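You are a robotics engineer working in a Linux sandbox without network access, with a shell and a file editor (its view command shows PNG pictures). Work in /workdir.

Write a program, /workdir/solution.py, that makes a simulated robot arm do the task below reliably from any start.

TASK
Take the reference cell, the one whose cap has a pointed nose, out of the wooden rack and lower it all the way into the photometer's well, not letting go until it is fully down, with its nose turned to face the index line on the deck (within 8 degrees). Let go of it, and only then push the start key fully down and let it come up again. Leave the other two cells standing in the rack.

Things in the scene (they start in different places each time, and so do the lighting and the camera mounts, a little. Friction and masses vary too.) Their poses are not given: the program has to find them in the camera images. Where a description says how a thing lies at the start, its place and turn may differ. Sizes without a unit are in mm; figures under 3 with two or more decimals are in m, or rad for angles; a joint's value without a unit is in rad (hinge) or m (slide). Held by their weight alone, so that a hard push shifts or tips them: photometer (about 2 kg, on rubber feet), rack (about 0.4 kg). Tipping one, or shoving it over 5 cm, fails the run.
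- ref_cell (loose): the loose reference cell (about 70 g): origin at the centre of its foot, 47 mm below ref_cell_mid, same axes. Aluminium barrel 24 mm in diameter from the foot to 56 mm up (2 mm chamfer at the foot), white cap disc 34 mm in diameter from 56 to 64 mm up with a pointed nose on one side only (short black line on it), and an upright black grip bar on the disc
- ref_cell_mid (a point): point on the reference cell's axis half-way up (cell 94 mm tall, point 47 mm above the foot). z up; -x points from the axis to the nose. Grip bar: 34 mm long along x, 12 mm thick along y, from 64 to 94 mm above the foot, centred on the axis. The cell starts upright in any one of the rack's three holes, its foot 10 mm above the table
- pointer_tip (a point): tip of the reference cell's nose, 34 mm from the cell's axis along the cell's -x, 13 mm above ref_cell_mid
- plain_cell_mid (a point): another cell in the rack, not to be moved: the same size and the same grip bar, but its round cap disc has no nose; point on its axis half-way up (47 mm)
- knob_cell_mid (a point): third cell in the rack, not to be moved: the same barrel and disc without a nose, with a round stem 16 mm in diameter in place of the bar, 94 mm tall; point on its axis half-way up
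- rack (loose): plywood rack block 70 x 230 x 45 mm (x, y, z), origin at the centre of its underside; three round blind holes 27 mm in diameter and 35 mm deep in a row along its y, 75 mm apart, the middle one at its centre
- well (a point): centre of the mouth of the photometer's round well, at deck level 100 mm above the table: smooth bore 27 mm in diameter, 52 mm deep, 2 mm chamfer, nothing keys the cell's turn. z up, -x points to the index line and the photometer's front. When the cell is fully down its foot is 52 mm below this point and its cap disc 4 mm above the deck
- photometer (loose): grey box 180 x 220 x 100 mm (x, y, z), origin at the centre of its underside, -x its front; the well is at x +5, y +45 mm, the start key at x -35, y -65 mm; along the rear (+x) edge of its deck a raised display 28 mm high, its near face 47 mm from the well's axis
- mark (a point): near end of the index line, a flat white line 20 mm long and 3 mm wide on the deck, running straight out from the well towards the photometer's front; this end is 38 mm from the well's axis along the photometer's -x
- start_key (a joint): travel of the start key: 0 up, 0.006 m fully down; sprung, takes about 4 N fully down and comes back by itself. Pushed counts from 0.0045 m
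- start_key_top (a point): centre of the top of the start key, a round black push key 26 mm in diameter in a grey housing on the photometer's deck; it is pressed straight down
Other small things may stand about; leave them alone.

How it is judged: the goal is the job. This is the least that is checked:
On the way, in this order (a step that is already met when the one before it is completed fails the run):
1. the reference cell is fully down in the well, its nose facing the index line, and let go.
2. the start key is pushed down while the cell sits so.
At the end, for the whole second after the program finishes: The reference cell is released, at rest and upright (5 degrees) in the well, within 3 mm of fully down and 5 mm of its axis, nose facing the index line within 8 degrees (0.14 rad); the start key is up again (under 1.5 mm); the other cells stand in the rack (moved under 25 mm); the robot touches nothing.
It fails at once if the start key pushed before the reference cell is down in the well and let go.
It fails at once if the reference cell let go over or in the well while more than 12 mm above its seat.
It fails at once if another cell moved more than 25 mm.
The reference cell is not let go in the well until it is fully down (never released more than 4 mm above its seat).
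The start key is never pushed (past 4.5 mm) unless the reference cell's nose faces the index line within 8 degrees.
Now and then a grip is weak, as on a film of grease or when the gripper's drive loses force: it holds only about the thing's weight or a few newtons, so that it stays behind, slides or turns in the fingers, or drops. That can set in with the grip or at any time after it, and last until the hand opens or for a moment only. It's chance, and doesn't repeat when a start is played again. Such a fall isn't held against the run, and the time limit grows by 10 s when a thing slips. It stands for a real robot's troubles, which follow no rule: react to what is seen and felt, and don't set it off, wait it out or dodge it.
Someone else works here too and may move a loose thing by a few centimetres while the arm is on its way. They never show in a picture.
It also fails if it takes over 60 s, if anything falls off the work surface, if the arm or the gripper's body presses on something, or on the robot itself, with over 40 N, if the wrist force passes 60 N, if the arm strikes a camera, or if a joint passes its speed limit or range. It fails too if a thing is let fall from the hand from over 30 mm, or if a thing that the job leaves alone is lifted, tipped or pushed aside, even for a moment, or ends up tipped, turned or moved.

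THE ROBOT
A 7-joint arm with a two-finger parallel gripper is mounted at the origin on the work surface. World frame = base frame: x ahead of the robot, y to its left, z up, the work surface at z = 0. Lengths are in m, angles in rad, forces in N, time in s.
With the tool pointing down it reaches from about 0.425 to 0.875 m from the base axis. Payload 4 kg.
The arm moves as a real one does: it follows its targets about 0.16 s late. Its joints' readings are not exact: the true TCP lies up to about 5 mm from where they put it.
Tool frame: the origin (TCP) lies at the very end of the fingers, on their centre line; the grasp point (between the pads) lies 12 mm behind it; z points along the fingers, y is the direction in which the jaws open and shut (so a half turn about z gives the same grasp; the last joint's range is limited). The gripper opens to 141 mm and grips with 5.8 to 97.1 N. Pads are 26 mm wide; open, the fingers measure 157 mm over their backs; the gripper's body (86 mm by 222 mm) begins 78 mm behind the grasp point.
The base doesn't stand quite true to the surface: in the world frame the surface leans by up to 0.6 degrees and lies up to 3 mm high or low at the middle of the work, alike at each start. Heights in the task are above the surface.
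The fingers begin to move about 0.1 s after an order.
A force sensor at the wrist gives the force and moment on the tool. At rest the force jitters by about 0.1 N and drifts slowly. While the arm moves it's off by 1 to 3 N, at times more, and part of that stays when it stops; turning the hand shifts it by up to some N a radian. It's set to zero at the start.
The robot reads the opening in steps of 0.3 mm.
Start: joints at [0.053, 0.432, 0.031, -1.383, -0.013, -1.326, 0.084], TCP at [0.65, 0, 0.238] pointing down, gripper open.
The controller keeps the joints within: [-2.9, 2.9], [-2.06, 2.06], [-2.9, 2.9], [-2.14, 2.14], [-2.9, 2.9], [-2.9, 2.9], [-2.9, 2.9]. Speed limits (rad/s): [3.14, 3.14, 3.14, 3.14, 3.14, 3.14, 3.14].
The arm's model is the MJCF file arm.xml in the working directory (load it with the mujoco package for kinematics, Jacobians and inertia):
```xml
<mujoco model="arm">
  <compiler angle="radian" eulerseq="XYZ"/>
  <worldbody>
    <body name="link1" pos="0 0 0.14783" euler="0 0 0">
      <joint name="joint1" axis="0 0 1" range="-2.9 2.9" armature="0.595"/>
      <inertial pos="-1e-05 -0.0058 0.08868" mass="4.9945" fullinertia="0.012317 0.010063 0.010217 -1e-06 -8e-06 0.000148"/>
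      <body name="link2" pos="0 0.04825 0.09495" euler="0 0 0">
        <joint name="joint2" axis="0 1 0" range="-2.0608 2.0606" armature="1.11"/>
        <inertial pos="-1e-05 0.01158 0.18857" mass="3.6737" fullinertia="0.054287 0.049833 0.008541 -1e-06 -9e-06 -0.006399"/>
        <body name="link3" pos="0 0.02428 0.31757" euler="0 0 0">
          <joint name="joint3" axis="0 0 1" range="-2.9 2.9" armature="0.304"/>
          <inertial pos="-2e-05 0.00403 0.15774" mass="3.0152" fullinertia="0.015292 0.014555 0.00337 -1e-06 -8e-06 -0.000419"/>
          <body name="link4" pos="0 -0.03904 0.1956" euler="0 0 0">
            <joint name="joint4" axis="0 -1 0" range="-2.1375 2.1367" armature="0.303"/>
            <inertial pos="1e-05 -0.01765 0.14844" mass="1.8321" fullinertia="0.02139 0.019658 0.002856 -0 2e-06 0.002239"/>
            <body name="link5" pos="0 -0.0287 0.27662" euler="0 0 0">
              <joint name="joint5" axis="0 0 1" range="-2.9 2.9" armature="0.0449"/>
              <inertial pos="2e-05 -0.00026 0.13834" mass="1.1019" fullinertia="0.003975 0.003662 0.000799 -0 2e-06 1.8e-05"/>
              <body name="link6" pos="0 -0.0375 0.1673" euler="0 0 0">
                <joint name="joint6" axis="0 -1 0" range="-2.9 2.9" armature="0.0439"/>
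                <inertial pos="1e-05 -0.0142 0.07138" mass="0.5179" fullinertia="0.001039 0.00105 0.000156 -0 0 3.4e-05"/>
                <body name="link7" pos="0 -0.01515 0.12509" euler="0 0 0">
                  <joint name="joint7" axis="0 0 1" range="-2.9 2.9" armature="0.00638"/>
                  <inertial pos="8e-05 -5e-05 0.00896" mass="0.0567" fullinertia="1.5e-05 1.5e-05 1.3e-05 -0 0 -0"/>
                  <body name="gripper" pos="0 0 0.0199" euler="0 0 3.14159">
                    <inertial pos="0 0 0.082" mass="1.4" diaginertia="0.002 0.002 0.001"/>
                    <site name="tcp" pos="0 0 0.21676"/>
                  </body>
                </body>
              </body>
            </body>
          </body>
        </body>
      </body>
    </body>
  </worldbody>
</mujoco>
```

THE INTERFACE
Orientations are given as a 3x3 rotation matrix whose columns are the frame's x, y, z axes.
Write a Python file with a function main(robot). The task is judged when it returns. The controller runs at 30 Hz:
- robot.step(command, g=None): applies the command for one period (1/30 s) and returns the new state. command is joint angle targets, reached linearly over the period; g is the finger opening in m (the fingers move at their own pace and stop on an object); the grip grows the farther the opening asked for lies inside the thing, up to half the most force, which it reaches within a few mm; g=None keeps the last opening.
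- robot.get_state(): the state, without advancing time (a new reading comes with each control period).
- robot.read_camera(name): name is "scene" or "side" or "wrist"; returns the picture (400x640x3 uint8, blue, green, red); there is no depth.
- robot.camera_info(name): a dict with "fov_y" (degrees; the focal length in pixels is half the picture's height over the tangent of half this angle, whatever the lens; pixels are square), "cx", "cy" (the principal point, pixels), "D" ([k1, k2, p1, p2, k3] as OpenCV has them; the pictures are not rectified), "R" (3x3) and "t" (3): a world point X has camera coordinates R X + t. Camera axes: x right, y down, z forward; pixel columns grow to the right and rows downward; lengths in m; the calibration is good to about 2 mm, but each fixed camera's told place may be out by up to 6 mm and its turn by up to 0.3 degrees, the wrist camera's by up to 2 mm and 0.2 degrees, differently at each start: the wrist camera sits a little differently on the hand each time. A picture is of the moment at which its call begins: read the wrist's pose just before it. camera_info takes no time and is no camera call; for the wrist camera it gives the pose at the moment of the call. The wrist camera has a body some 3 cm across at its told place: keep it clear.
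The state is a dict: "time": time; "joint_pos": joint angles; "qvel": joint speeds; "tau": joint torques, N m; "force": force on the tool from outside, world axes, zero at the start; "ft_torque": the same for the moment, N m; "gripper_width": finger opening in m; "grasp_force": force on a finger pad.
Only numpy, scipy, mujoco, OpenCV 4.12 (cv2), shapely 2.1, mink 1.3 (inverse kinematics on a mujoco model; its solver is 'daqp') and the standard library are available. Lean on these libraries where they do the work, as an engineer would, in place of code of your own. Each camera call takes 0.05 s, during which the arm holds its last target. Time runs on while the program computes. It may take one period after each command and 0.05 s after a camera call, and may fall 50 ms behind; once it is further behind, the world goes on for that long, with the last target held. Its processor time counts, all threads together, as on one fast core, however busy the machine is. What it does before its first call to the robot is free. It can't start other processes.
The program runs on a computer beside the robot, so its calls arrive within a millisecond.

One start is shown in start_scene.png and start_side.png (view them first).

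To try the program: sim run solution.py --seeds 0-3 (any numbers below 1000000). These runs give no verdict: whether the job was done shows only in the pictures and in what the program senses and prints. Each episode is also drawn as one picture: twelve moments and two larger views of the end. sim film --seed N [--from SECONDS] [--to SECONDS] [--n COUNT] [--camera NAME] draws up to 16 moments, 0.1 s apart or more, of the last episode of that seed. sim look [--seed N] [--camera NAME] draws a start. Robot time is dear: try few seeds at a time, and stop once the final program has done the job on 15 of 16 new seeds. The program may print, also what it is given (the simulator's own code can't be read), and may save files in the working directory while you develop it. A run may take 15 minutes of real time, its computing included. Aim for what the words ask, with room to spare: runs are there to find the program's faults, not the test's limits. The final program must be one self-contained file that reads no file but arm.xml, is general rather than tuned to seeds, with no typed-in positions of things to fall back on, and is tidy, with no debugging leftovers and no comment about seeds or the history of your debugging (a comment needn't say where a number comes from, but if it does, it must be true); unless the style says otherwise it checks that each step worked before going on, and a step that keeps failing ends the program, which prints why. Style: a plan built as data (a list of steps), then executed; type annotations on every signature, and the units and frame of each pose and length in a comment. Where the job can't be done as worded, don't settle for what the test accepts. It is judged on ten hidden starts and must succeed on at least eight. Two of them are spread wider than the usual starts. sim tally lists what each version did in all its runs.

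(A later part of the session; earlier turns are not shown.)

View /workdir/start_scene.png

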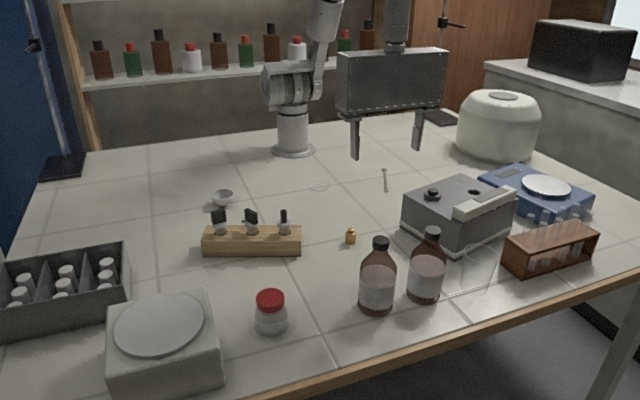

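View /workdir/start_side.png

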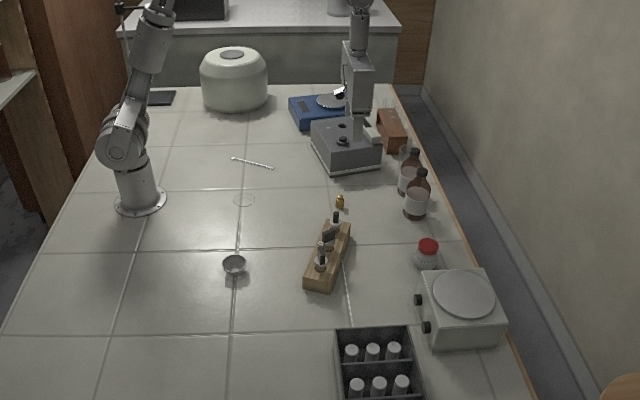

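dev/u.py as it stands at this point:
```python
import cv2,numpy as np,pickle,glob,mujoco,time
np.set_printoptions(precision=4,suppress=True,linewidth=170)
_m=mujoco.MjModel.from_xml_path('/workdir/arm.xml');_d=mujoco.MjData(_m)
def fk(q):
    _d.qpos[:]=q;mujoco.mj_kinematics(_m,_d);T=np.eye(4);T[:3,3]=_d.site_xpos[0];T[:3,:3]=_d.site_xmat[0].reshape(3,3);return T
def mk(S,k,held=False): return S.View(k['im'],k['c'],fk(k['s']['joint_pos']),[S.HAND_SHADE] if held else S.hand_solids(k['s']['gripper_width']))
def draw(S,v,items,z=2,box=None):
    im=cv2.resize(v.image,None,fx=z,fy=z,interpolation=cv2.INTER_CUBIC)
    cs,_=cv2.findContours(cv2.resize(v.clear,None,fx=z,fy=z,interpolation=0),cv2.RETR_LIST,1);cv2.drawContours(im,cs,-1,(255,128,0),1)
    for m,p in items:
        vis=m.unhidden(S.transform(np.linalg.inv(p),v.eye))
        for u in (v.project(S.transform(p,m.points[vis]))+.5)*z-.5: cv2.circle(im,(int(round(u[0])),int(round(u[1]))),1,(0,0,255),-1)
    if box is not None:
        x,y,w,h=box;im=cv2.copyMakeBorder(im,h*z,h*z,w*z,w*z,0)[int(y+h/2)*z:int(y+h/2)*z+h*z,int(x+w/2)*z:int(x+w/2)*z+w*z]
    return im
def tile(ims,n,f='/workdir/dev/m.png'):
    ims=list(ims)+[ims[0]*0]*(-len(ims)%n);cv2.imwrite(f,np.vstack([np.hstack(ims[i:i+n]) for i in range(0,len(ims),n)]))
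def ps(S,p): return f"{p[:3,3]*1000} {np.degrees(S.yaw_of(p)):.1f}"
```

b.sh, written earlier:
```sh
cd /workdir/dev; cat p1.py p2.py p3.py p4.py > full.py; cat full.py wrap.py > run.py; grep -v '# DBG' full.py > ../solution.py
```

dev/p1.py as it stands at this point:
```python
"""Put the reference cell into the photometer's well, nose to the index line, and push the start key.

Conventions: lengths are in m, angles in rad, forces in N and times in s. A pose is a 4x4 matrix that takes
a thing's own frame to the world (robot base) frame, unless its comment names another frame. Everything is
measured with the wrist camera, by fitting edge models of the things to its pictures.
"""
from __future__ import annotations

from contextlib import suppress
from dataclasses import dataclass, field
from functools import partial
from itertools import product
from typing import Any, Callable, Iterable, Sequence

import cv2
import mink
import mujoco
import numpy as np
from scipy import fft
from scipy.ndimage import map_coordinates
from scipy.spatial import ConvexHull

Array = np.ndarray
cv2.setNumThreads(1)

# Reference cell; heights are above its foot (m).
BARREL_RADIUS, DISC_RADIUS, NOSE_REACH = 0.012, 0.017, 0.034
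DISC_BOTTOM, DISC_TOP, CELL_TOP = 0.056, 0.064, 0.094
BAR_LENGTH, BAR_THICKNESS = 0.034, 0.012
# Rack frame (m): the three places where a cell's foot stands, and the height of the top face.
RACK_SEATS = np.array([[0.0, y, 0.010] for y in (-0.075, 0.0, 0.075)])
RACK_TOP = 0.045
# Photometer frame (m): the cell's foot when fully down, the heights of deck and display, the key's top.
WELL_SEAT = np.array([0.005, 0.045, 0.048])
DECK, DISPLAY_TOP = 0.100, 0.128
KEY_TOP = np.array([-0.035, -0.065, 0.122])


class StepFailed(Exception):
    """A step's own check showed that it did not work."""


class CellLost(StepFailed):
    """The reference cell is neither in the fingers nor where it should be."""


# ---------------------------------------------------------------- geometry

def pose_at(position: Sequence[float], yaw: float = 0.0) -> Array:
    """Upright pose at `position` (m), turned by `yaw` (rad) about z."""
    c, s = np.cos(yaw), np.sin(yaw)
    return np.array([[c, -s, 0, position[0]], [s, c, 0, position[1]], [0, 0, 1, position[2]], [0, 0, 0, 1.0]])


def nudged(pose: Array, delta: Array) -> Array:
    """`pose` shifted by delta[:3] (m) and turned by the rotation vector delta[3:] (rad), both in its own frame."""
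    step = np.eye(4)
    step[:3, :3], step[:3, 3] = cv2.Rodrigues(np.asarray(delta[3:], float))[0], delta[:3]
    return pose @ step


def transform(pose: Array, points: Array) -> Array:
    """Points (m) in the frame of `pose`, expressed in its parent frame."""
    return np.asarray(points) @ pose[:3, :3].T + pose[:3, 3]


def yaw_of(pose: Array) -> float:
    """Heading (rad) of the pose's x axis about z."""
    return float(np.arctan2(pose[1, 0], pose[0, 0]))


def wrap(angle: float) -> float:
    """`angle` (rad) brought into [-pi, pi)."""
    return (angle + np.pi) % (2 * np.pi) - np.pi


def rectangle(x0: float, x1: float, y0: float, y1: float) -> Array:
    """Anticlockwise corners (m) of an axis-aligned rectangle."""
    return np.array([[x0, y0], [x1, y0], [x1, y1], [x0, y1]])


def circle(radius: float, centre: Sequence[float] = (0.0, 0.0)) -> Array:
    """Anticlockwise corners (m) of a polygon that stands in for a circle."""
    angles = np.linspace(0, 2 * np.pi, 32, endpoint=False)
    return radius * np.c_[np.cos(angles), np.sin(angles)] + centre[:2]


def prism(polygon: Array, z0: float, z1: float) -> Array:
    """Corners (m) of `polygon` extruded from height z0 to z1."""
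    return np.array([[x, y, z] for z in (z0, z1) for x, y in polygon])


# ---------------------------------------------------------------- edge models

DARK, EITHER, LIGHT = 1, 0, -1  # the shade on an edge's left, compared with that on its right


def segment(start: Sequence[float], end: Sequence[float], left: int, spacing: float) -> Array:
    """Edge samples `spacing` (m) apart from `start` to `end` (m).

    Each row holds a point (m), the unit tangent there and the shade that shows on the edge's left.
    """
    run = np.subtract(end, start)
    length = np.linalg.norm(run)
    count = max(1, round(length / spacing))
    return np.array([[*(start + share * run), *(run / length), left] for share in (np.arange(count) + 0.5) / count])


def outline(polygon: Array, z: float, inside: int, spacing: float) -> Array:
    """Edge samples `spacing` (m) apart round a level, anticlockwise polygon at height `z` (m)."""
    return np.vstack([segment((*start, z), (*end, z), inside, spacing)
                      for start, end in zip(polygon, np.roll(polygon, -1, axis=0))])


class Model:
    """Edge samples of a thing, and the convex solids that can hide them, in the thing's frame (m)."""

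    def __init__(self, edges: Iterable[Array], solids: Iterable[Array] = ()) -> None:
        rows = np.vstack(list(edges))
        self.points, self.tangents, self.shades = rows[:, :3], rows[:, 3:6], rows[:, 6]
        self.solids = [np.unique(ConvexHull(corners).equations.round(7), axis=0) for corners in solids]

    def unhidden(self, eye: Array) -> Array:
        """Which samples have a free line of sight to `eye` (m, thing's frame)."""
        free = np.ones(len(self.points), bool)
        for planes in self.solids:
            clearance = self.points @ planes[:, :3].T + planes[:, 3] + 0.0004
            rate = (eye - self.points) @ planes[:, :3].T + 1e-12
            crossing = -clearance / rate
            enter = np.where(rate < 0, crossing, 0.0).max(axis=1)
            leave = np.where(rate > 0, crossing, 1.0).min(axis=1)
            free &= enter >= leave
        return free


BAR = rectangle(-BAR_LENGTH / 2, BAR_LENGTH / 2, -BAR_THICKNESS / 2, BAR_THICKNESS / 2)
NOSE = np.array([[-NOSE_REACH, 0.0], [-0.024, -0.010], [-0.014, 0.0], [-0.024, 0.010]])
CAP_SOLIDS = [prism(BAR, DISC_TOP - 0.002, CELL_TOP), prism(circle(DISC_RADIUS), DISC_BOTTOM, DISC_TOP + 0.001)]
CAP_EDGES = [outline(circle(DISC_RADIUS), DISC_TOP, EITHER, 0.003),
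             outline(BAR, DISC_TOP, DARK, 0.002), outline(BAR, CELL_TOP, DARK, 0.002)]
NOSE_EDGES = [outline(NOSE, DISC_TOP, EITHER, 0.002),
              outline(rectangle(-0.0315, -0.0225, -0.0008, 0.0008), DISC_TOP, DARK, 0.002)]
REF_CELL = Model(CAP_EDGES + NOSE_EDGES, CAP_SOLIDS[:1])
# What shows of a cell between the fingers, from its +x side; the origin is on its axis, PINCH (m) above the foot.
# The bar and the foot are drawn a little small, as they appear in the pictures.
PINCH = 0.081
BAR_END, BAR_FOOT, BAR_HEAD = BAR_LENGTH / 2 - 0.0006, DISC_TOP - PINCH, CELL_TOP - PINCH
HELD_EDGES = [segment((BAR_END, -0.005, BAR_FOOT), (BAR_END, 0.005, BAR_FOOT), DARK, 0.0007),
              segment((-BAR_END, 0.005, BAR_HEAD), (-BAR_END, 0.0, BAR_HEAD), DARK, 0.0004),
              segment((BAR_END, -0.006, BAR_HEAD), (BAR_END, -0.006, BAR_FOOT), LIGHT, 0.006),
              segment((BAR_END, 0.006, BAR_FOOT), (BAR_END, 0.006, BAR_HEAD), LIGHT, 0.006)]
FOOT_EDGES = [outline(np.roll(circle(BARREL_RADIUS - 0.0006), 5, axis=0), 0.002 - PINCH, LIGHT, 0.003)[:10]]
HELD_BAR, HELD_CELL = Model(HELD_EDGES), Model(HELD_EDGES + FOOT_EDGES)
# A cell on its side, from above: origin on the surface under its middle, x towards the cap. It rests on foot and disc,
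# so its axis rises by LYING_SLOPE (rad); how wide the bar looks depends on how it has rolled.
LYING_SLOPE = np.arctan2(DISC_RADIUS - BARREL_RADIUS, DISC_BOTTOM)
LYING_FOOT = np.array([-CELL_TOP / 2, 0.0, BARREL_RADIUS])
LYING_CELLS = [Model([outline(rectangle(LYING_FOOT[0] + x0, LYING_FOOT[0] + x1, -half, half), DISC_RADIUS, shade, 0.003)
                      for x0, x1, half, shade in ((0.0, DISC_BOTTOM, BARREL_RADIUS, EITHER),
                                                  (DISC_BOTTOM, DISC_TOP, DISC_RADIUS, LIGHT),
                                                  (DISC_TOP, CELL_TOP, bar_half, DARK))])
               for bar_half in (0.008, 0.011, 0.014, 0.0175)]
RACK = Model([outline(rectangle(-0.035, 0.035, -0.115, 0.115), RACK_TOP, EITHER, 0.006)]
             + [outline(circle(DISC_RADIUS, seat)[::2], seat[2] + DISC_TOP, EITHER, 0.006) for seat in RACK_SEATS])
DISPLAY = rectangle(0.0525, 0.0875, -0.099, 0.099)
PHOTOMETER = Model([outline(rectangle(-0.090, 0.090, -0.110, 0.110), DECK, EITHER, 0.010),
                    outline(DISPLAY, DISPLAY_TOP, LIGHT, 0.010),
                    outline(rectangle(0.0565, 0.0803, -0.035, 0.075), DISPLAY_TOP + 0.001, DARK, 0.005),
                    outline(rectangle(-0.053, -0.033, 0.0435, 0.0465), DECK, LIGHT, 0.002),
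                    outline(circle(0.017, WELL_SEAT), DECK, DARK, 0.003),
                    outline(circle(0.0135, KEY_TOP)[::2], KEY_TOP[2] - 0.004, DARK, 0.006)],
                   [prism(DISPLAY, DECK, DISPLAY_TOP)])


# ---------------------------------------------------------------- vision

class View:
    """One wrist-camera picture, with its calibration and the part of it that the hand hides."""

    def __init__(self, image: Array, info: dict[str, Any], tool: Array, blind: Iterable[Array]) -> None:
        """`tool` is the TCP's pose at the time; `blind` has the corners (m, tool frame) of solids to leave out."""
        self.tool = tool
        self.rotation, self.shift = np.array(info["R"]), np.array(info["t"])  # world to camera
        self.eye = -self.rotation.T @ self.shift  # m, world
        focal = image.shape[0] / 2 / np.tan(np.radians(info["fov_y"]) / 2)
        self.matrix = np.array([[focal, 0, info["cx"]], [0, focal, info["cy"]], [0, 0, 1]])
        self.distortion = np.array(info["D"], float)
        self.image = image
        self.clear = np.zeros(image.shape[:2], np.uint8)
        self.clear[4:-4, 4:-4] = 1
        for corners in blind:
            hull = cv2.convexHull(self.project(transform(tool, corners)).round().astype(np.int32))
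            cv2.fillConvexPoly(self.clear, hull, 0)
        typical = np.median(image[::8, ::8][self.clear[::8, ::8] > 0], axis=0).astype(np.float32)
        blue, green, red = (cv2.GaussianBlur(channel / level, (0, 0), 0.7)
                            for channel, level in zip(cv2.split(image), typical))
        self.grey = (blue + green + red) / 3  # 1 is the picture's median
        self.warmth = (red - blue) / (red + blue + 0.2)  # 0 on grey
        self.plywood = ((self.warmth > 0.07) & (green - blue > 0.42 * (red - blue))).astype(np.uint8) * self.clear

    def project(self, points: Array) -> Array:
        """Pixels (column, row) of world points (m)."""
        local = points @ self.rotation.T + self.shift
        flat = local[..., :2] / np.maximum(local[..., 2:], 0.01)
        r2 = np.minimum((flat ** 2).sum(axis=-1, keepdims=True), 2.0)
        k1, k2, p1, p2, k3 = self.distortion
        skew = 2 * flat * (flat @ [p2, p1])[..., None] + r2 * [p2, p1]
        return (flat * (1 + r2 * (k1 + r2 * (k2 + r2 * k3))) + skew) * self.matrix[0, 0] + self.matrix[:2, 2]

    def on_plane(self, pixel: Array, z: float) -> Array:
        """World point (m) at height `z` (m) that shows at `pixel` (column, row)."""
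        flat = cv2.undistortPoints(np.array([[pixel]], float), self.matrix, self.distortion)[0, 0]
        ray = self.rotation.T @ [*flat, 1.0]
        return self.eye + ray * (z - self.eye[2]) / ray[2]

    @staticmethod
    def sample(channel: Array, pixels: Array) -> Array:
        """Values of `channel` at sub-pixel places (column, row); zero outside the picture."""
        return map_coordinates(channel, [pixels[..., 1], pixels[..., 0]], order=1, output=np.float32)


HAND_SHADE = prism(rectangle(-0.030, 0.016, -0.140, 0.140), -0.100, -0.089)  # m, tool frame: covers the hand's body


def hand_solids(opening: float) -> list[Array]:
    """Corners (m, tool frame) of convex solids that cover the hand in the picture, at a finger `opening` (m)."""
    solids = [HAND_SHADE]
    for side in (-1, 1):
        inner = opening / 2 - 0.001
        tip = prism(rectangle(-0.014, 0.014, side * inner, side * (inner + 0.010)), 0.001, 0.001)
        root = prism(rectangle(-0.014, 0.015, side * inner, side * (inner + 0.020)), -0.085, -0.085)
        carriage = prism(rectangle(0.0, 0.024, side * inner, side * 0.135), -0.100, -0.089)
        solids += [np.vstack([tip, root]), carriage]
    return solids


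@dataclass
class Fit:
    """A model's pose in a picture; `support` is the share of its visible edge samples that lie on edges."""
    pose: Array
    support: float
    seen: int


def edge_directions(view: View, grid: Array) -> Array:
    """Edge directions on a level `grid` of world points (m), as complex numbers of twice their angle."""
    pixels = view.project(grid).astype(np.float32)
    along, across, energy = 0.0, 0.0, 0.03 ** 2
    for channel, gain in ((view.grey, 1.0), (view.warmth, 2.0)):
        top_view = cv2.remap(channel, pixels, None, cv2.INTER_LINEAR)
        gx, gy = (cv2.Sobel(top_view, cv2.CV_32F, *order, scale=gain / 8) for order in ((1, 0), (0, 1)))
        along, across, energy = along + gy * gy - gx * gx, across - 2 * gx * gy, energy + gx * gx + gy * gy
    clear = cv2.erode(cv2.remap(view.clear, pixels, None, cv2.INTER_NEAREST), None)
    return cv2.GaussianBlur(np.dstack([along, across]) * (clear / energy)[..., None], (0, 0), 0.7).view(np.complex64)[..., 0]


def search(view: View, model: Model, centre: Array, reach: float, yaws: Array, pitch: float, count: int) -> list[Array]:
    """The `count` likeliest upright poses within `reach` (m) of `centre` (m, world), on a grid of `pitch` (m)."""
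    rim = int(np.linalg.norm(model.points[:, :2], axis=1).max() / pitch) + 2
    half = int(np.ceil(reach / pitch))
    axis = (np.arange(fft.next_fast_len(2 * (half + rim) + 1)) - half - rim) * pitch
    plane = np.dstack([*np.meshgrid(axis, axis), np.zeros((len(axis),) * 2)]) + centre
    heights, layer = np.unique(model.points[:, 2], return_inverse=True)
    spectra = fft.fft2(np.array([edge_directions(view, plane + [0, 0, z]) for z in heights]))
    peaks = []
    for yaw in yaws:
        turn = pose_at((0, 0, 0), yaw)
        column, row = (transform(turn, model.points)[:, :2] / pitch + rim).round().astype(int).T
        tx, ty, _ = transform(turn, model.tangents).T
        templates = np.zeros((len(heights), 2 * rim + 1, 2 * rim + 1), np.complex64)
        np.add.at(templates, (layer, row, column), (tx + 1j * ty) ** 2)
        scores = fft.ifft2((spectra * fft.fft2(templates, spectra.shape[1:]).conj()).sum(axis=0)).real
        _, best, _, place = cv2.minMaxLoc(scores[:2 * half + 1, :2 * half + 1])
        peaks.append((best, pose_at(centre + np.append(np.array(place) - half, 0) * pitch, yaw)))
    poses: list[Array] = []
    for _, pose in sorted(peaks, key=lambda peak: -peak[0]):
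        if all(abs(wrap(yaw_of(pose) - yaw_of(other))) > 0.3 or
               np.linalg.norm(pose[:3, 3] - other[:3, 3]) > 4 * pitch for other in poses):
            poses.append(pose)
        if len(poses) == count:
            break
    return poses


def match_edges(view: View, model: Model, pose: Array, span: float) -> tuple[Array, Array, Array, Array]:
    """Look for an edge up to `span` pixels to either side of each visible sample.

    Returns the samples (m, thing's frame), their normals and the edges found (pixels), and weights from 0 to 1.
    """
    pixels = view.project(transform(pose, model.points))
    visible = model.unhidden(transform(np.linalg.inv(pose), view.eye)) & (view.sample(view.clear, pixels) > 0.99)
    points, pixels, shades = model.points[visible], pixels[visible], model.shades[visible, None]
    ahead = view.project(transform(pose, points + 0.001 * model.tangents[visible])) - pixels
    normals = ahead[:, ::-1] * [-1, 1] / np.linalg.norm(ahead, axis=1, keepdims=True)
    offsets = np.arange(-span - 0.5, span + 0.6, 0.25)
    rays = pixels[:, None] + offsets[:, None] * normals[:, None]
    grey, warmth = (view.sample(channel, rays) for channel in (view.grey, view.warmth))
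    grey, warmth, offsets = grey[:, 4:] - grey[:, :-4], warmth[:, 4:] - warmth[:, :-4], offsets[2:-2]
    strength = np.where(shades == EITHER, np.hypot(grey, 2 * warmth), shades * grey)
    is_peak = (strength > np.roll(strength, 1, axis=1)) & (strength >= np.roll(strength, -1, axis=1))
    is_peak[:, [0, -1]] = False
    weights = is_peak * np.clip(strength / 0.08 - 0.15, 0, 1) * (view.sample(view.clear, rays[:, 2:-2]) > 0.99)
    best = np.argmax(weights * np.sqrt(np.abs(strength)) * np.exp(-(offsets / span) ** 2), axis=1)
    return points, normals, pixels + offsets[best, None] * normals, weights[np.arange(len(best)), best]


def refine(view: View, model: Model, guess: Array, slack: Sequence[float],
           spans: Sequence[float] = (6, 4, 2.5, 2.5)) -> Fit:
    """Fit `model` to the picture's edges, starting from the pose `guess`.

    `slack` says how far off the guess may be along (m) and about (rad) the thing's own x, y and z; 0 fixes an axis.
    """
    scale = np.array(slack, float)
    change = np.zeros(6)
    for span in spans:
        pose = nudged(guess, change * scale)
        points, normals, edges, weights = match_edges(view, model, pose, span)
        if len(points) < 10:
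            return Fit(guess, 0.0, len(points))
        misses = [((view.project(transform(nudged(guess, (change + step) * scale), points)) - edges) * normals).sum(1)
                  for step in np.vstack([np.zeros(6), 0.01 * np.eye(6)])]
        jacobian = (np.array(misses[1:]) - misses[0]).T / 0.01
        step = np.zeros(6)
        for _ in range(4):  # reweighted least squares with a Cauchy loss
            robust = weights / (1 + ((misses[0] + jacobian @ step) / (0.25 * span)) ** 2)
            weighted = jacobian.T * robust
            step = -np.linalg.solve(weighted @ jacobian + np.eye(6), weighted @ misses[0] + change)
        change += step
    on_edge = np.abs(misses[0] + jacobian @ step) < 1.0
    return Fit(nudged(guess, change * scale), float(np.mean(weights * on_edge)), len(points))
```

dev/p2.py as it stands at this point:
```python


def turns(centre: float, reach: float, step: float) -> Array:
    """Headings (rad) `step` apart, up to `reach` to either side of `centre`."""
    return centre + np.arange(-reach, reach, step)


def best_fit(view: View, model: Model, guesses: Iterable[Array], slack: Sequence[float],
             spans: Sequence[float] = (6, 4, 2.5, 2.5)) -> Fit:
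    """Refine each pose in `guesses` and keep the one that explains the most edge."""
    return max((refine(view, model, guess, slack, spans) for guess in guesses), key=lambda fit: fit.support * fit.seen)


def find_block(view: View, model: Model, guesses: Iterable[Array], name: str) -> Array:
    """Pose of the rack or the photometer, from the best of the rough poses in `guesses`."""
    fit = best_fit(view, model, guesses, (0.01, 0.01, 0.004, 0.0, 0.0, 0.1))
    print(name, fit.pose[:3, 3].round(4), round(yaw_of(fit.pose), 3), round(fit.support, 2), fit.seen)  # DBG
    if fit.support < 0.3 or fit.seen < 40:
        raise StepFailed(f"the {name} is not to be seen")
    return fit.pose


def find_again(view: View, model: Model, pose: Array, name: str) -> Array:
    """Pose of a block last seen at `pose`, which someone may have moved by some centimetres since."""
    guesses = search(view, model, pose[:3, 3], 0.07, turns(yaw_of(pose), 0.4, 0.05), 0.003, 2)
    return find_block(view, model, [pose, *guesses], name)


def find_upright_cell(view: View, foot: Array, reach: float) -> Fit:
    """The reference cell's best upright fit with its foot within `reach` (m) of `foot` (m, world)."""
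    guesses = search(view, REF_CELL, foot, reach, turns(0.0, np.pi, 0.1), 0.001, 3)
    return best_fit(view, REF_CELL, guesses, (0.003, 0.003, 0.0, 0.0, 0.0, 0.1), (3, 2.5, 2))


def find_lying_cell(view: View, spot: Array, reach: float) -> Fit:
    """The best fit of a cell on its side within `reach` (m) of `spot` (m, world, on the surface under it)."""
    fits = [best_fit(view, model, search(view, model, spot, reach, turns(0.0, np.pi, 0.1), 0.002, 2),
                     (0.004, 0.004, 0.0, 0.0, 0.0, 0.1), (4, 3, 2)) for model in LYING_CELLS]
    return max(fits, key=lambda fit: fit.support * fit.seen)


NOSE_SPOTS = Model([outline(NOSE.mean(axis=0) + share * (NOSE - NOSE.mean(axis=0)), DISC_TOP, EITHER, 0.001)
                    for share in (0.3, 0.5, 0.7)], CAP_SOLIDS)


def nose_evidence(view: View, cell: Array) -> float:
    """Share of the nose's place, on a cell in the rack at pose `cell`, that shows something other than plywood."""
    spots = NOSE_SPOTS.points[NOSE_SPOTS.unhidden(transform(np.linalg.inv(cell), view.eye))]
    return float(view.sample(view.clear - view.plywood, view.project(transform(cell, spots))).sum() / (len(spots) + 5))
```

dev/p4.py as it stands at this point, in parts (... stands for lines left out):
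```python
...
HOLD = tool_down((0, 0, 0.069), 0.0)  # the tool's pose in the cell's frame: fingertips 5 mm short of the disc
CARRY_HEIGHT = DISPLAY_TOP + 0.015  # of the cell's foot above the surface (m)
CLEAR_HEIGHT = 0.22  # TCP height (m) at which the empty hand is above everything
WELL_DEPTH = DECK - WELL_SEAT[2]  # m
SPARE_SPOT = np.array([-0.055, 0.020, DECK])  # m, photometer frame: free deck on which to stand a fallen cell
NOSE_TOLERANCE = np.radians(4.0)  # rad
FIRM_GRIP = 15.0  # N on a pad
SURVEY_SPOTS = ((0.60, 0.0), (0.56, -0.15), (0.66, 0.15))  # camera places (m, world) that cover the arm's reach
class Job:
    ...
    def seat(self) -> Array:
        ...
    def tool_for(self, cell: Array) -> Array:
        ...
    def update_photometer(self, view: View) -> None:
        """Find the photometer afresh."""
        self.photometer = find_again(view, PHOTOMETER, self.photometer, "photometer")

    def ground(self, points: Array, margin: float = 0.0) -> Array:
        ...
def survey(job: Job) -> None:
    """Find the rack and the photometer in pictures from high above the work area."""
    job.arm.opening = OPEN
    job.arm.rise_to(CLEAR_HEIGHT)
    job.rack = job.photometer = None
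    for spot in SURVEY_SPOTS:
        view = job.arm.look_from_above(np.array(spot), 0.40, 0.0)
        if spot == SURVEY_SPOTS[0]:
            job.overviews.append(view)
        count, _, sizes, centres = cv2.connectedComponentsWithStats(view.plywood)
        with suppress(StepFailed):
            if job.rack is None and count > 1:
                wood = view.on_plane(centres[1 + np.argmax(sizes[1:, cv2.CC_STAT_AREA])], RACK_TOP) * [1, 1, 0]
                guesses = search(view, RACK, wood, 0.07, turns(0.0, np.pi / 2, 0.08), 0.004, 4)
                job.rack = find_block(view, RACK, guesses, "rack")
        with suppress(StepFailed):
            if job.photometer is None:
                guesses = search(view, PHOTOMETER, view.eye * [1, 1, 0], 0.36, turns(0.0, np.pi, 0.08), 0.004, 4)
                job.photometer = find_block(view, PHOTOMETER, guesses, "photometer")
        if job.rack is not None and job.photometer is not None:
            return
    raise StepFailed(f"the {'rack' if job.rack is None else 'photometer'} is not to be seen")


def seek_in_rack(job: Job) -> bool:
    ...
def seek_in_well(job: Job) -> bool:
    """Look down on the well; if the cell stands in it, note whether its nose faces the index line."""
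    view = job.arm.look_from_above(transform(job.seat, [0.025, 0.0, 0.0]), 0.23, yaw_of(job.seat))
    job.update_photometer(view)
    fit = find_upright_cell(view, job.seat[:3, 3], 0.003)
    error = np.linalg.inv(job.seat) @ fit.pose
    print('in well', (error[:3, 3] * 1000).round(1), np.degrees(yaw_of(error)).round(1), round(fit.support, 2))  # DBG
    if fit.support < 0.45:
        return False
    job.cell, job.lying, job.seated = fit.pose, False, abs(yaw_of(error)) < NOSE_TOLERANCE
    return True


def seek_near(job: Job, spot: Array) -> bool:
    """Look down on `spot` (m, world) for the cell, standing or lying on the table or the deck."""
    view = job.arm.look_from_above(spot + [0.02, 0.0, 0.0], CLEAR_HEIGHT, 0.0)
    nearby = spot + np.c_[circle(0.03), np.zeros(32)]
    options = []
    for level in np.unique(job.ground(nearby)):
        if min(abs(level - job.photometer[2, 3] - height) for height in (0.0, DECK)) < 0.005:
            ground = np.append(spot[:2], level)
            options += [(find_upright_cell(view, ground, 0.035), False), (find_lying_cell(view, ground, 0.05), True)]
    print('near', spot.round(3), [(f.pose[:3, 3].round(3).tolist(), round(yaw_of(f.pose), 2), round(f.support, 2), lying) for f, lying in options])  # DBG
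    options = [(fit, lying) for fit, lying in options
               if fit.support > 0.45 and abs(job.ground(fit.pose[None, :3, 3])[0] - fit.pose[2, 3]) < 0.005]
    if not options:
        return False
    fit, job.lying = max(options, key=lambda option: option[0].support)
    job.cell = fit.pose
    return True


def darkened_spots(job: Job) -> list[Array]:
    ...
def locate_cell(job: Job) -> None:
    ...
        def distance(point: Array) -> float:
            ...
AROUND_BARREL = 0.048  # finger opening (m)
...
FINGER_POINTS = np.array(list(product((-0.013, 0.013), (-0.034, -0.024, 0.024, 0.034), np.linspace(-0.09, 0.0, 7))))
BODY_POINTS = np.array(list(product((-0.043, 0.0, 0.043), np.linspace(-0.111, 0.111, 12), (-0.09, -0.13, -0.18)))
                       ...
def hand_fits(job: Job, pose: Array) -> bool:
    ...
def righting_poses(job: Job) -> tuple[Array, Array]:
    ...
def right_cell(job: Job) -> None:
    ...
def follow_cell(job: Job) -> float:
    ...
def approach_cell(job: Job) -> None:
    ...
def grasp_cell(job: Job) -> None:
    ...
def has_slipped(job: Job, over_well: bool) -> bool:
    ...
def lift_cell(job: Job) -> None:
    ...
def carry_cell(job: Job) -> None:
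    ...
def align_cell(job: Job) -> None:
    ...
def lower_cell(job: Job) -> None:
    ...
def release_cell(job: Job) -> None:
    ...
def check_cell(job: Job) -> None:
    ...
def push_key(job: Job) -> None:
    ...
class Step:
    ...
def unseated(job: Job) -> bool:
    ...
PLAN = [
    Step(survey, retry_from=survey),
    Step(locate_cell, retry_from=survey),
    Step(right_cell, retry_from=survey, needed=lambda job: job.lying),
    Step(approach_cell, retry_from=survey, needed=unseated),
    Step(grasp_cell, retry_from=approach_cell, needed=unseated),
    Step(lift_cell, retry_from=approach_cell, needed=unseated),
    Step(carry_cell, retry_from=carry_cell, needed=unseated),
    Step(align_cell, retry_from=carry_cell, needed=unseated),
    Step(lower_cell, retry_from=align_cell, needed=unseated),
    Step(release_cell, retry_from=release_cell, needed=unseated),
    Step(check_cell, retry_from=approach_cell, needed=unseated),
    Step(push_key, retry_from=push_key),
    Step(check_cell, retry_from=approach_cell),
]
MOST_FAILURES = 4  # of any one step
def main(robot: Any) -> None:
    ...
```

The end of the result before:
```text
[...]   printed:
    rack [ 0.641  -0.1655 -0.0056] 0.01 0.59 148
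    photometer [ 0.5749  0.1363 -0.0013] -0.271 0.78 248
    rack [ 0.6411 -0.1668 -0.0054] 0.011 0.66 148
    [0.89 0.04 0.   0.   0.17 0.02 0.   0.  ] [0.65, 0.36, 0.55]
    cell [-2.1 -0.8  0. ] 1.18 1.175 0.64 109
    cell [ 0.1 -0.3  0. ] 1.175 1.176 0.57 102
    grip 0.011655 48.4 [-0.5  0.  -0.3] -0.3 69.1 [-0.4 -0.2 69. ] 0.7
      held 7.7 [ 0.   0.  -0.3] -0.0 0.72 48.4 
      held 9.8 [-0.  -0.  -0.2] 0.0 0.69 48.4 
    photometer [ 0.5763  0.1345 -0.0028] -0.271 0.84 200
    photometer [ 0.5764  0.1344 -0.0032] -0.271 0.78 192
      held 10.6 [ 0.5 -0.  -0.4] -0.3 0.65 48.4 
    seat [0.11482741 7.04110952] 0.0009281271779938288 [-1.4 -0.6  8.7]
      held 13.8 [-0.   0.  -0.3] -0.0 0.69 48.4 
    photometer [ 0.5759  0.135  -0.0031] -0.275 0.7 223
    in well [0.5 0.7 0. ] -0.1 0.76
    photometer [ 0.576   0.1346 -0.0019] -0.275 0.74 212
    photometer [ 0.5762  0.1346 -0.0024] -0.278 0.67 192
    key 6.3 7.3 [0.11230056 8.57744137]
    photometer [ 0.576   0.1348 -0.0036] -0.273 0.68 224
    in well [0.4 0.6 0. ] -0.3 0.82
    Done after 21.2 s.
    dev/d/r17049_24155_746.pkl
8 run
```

```bash
cd /workdir/dev; python - <<'E'
s=open('p1.py').read()
s=s.replace('''solids: Iterable[Array] = ()) -> None:
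''','''solids: Iterable[Array] = (),
                 name: str = "reference cell", least_support: float = 0.45) -> None:
        """`least_support` is the share of the visible samples that must lie on edges for the thing to count as seen."""
        self.name, self.least_support = name, least_support
''')
s=s.replace("EITHER, 0.006) for seat in RACK_SEATS])",'EITHER, 0.006) for seat in RACK_SEATS],\n             name="rack", least_support=0.22)')
s=s.replace("[prism(DISPLAY, DECK, DISPLAY_TOP)])",'[prism(DISPLAY, DECK, DISPLAY_TOP)], name="photometer", least_support=0.4)')
open('p1.py','w').write(s)
s=open('p2.py').read()
s=s.replace(", name: str)",")").replace(", name)",")").replace("fit.support < 0.3 or","fit.support < model.least_support or").replace("{name}","{model.name}").replace("print(name","print(model.name")
open('p2.py','w').write(s)
s=open('p4.py').read()
s=s.replace(', "rack")',')').replace(', "photometer")',')').replace("if fit.support < 0.45:","if fit.support < REF_CELL.least_support:").replace("if fit.support > 0.45 and","if fit.support > REF_CELL.least_support and")
open('p4.py','w').write(s)
E
sh b.sh
cat > inj.sh <<'E'
# usage: inj.sh delay periods seeds
cd /workdir; f=dev/inj_$1_$2.py; cp dev/run.py $f; cat >> $f <<X
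_h=dict(t=None,n=0)
def HOOK(s,q,g):
    if _h['t'] is None and s.s['grasp_force']>30: _h['t']=s.s['time']
    if _h['t'] and s.s['time']>_h['t']+$1 and _h['n']<$2:
        _h['n']+=1
        if _h['n']==1: print('INJECT',s.s['time'])
        return ${4:-0.0135}
    return g
X
sim run $f --seeds $3 | grep -v drawn | grep -v '^    photometer\|^    rack'
E
sh inj.sh 2.0 8 12,15 & sh inj.sh 0.4 8 4 > o2.txt; wait; cat o2.txt
```

```text
seed 12: ran (27.85 s, 1.57 s of it while the program computed)
  peaks (forces smoothed over 0.04 s; joint_speed as a share of its limit): {'wrist_N': 6.19, 'joint_speed': 0.38}
  printed:
    [0.94 0.   0.   0.   0.   0.  ] [0.78, 0.71, 0.35]
    cell [-0.1 -0.5  0. ] 0.011 0.018 0.66 110
    cell [-0.6 -0.5  0. ] 0.018 0.026 0.56 102
    grip 0.011655 48.5 [-0.1 -0.2  0.5] -0.6 69.1 [-0.4  0.1 69.4] 0.63
      held 7.2 [-0.  -0.   0.4] -0.0 0.67 48.5 
    INJECT 8.25
    9.5 s, carry_cell: the cell has slipped out of the fingers
    in well [ 0.3 -1.1  0. ] 62.1 0.36
    near [0.54  0.16  0.117] [([0.545, 0.153, 0.096], -0.1, 0.3, False), ([0.544, 0.125, 0.096], 1.54, 0.51, True)]
    13.6 s, right_cell: the cell lies where the hand cannot get at it
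    in well [ 0.4 -0.9  0. ] 61.9 0.34
    near [0.524 0.107 0.117] [([0.545, 0.112, 0.096], 1.54, 0.15, False), ([0.544, 0.127, 0.096], 1.54, 0.65, True)]
    17.8 s, right_cell: the cell lies where the hand cannot get at it
    in well [ 0.4 -1.1  0. ] 61.5 0.36
    near [0.524 0.107 0.117] [([0.546, 0.111, 0.097], -1.53, 0.15, False), ([0.544, 0.127, 0.097], 1.55, 0.68, True)]
    22.1 s, right_cell: the cell lies where the hand cannot get at it
    in well [ 0.5 -1.2  0. ] 61.6 0.36
    near [0.524 0.107 0.117] [([0.546, 0.112, 0.096], -1.51, 0.16, False), ([0.544, 0.127, 0.096], 1.54, 0.66, True)]
    26.4 s, right_cell: the cell lies where the hand cannot get at it
    Giving up: right_cell keeps failing.
    dev/d/r17106_32054_218.pkl
seed 15: ran (48.08 s, 1.22 s of it while the program computed)
  peaks (forces smoothed over 0.04 s; joint_speed as a share of its limit): {'wrist_N': 15.61, 'joint_speed': 0.72}
  printed:
    [0.89 0.05 0.15 0.03 0.   0.  ] [0.66, 0.35, 0.54]
    cell [-2.1 -0.9  0. ] 1.18 1.176 0.67 109
    cell [ 0.  -0.2  0. ] 1.176 1.176 0.58 102
    grip 0.011655 48.4 [-0.4  0.1 -0.1] -0.2 69.1 [-0.4 -0.2 69. ] 0.72
      held 7.7 [-0.   0.  -0.2] -0.0 0.73 48.4 
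    INJECT 8.6833
    9.9 s, carry_cell: the cell has slipped out of the fingers
    near [0.573 0.126 0.117] [([0.587, 0.121, 0.099], -1.7, 0.16, False), ([0.592, 0.147, 0.099], 1.39, 0.73, True)]
    13.2 s, right_cell: the cell lies where the hand cannot get at it
    in well [-0.7  1.   0. ] 57.6 0.22
    near [0.573 0.126 0.117] [([0.589, 0.121, 0.096], -1.98, 0.15, False), ([0.592, 0.148, 0.096], 1.39, 0.68, True)]
    near [0.528 0.169 0.096] [([0.528, 0.171, 0.096], -0.06, 0.74, False), ([0.561, 0.174, 0.096], 0.15, 0.23, True)]
    cell [ 0.1 -0.2  0. ] -0.059 -0.045 0.57 108
    cell [-0.  -0.3  0. ] -0.045 -0.052 0.61 102
    grip 0.011655 48.5 [ 0.1  0.1 -0.1] -0.2 69.0 [-0.4  0.4 68.9] 0.67
      held 34.1 [ 0.   0.  -0.2] 0.0 0.67 48.5 
      held 35.2 [ 0. -0. -0.] 0.0 0.67 48.5 
      held 36.0 [ 0.2 -0.  -0.2] -0.2 0.63 48.5 
    seat [0.11290035 7.43895441] -0.0006829895988403195 [-2.1 -1.   9.7]
      held 39.3 [ 0.   0.  -0.3] 0.0 0.69 48.5 
    in well [0.8 0.8 0. ] -0.2 0.74
    key 6.2 7.6 [0.11228155 8.73541706]
    in well [0.9 0.7 0. ] -0.1 0.8
    Done after 46.7 s.
    dev/d/r17126_32055_192.pkl
2 run
seed 4: ran (29.07 s, 0.89 s of it while the program computed)
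  peaks (forces smoothed over 0.04 s; joint_speed as a share of its limit): {'wrist_N': 15.05, 'joint_speed': 0.34}
  printed:
    [0.03 0.02 0.94 0.03 0.   0.  ] [0.56, 0.77, 0.29]
    cell [ 0.8 -1.   0. ] -0.125 -0.11 0.61 113
    cell [-0.6 -0.3  0. ] -0.11 -0.103 0.5 102
    grip 0.011655 48.5 [0.1 0.2 0.6] -0.7 69.1 [-0.8 -0.1 69.1] 0.6
    INJECT 6.4917
    7.4 s, lift_cell: the cell has slipped out of the fingers
    [0.03 0.01 0.94 0.07 0.   0.  ] [0.57, 0.78, 0.25]
    cell [ 0.8 -1.   0. ] -0.146 -0.132 0.62 113
    cell [-0.6 -0.2  0. ] -0.132 -0.132 0.54 102
    grip 0.011655 48.5 [0.1 0.5 0.7] -0.6 69.1 [-0.9 -0.1 69. ] 0.6
      held 14.9 [-0.  -0.   0.5] -0.0 0.6 48.5 
      held 16.4 [-0.   0.   0.7] -0.0 0.58 48.5 
      held 17.2 [-0.1 -0.   0.7] 0.1 0.65 48.5 
    seat [0.11189446 4.69954745] 0.0008971345422498431 [-0.2  0.5  6.3]
      held 20.4 [-0.  -0.  -0.1] -0.0 0.57 48.5 
    in well [-0.  -0.6  0. ] -0.6 0.69
    key 6.3 4.5 [0.11225921 8.62149046]
    in well [-0.  -0.5  0. ] -0.4 0.71
    Done after 27.5 s.
    dev/d/r17104_32049_797.pkl
1 run
```

View /workdir/pics/film_18_15.png

```bash
cd /workdir; ls -t pics | head -4; cd dev; python - <<'E'
from u import *
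ims=[]
for f,idx in (('d/r17106_32054_218.pkl',(6,7,8)),('d/r17126_32055_192.pkl',(6,7,10))):
    pics,log=pickle.load(open(f,'rb'));ims+=[pics[i]['im'] for i in idx]
tile(ims,3)
E
```

View /workdir/dev/m.png

```text
The path /workdir/pics/film_18_15.png does not exist. Please provide a valid path.
```

```text
film_29_15.png
film_29_12.png
film_27_4.png
film_26_15.png
```

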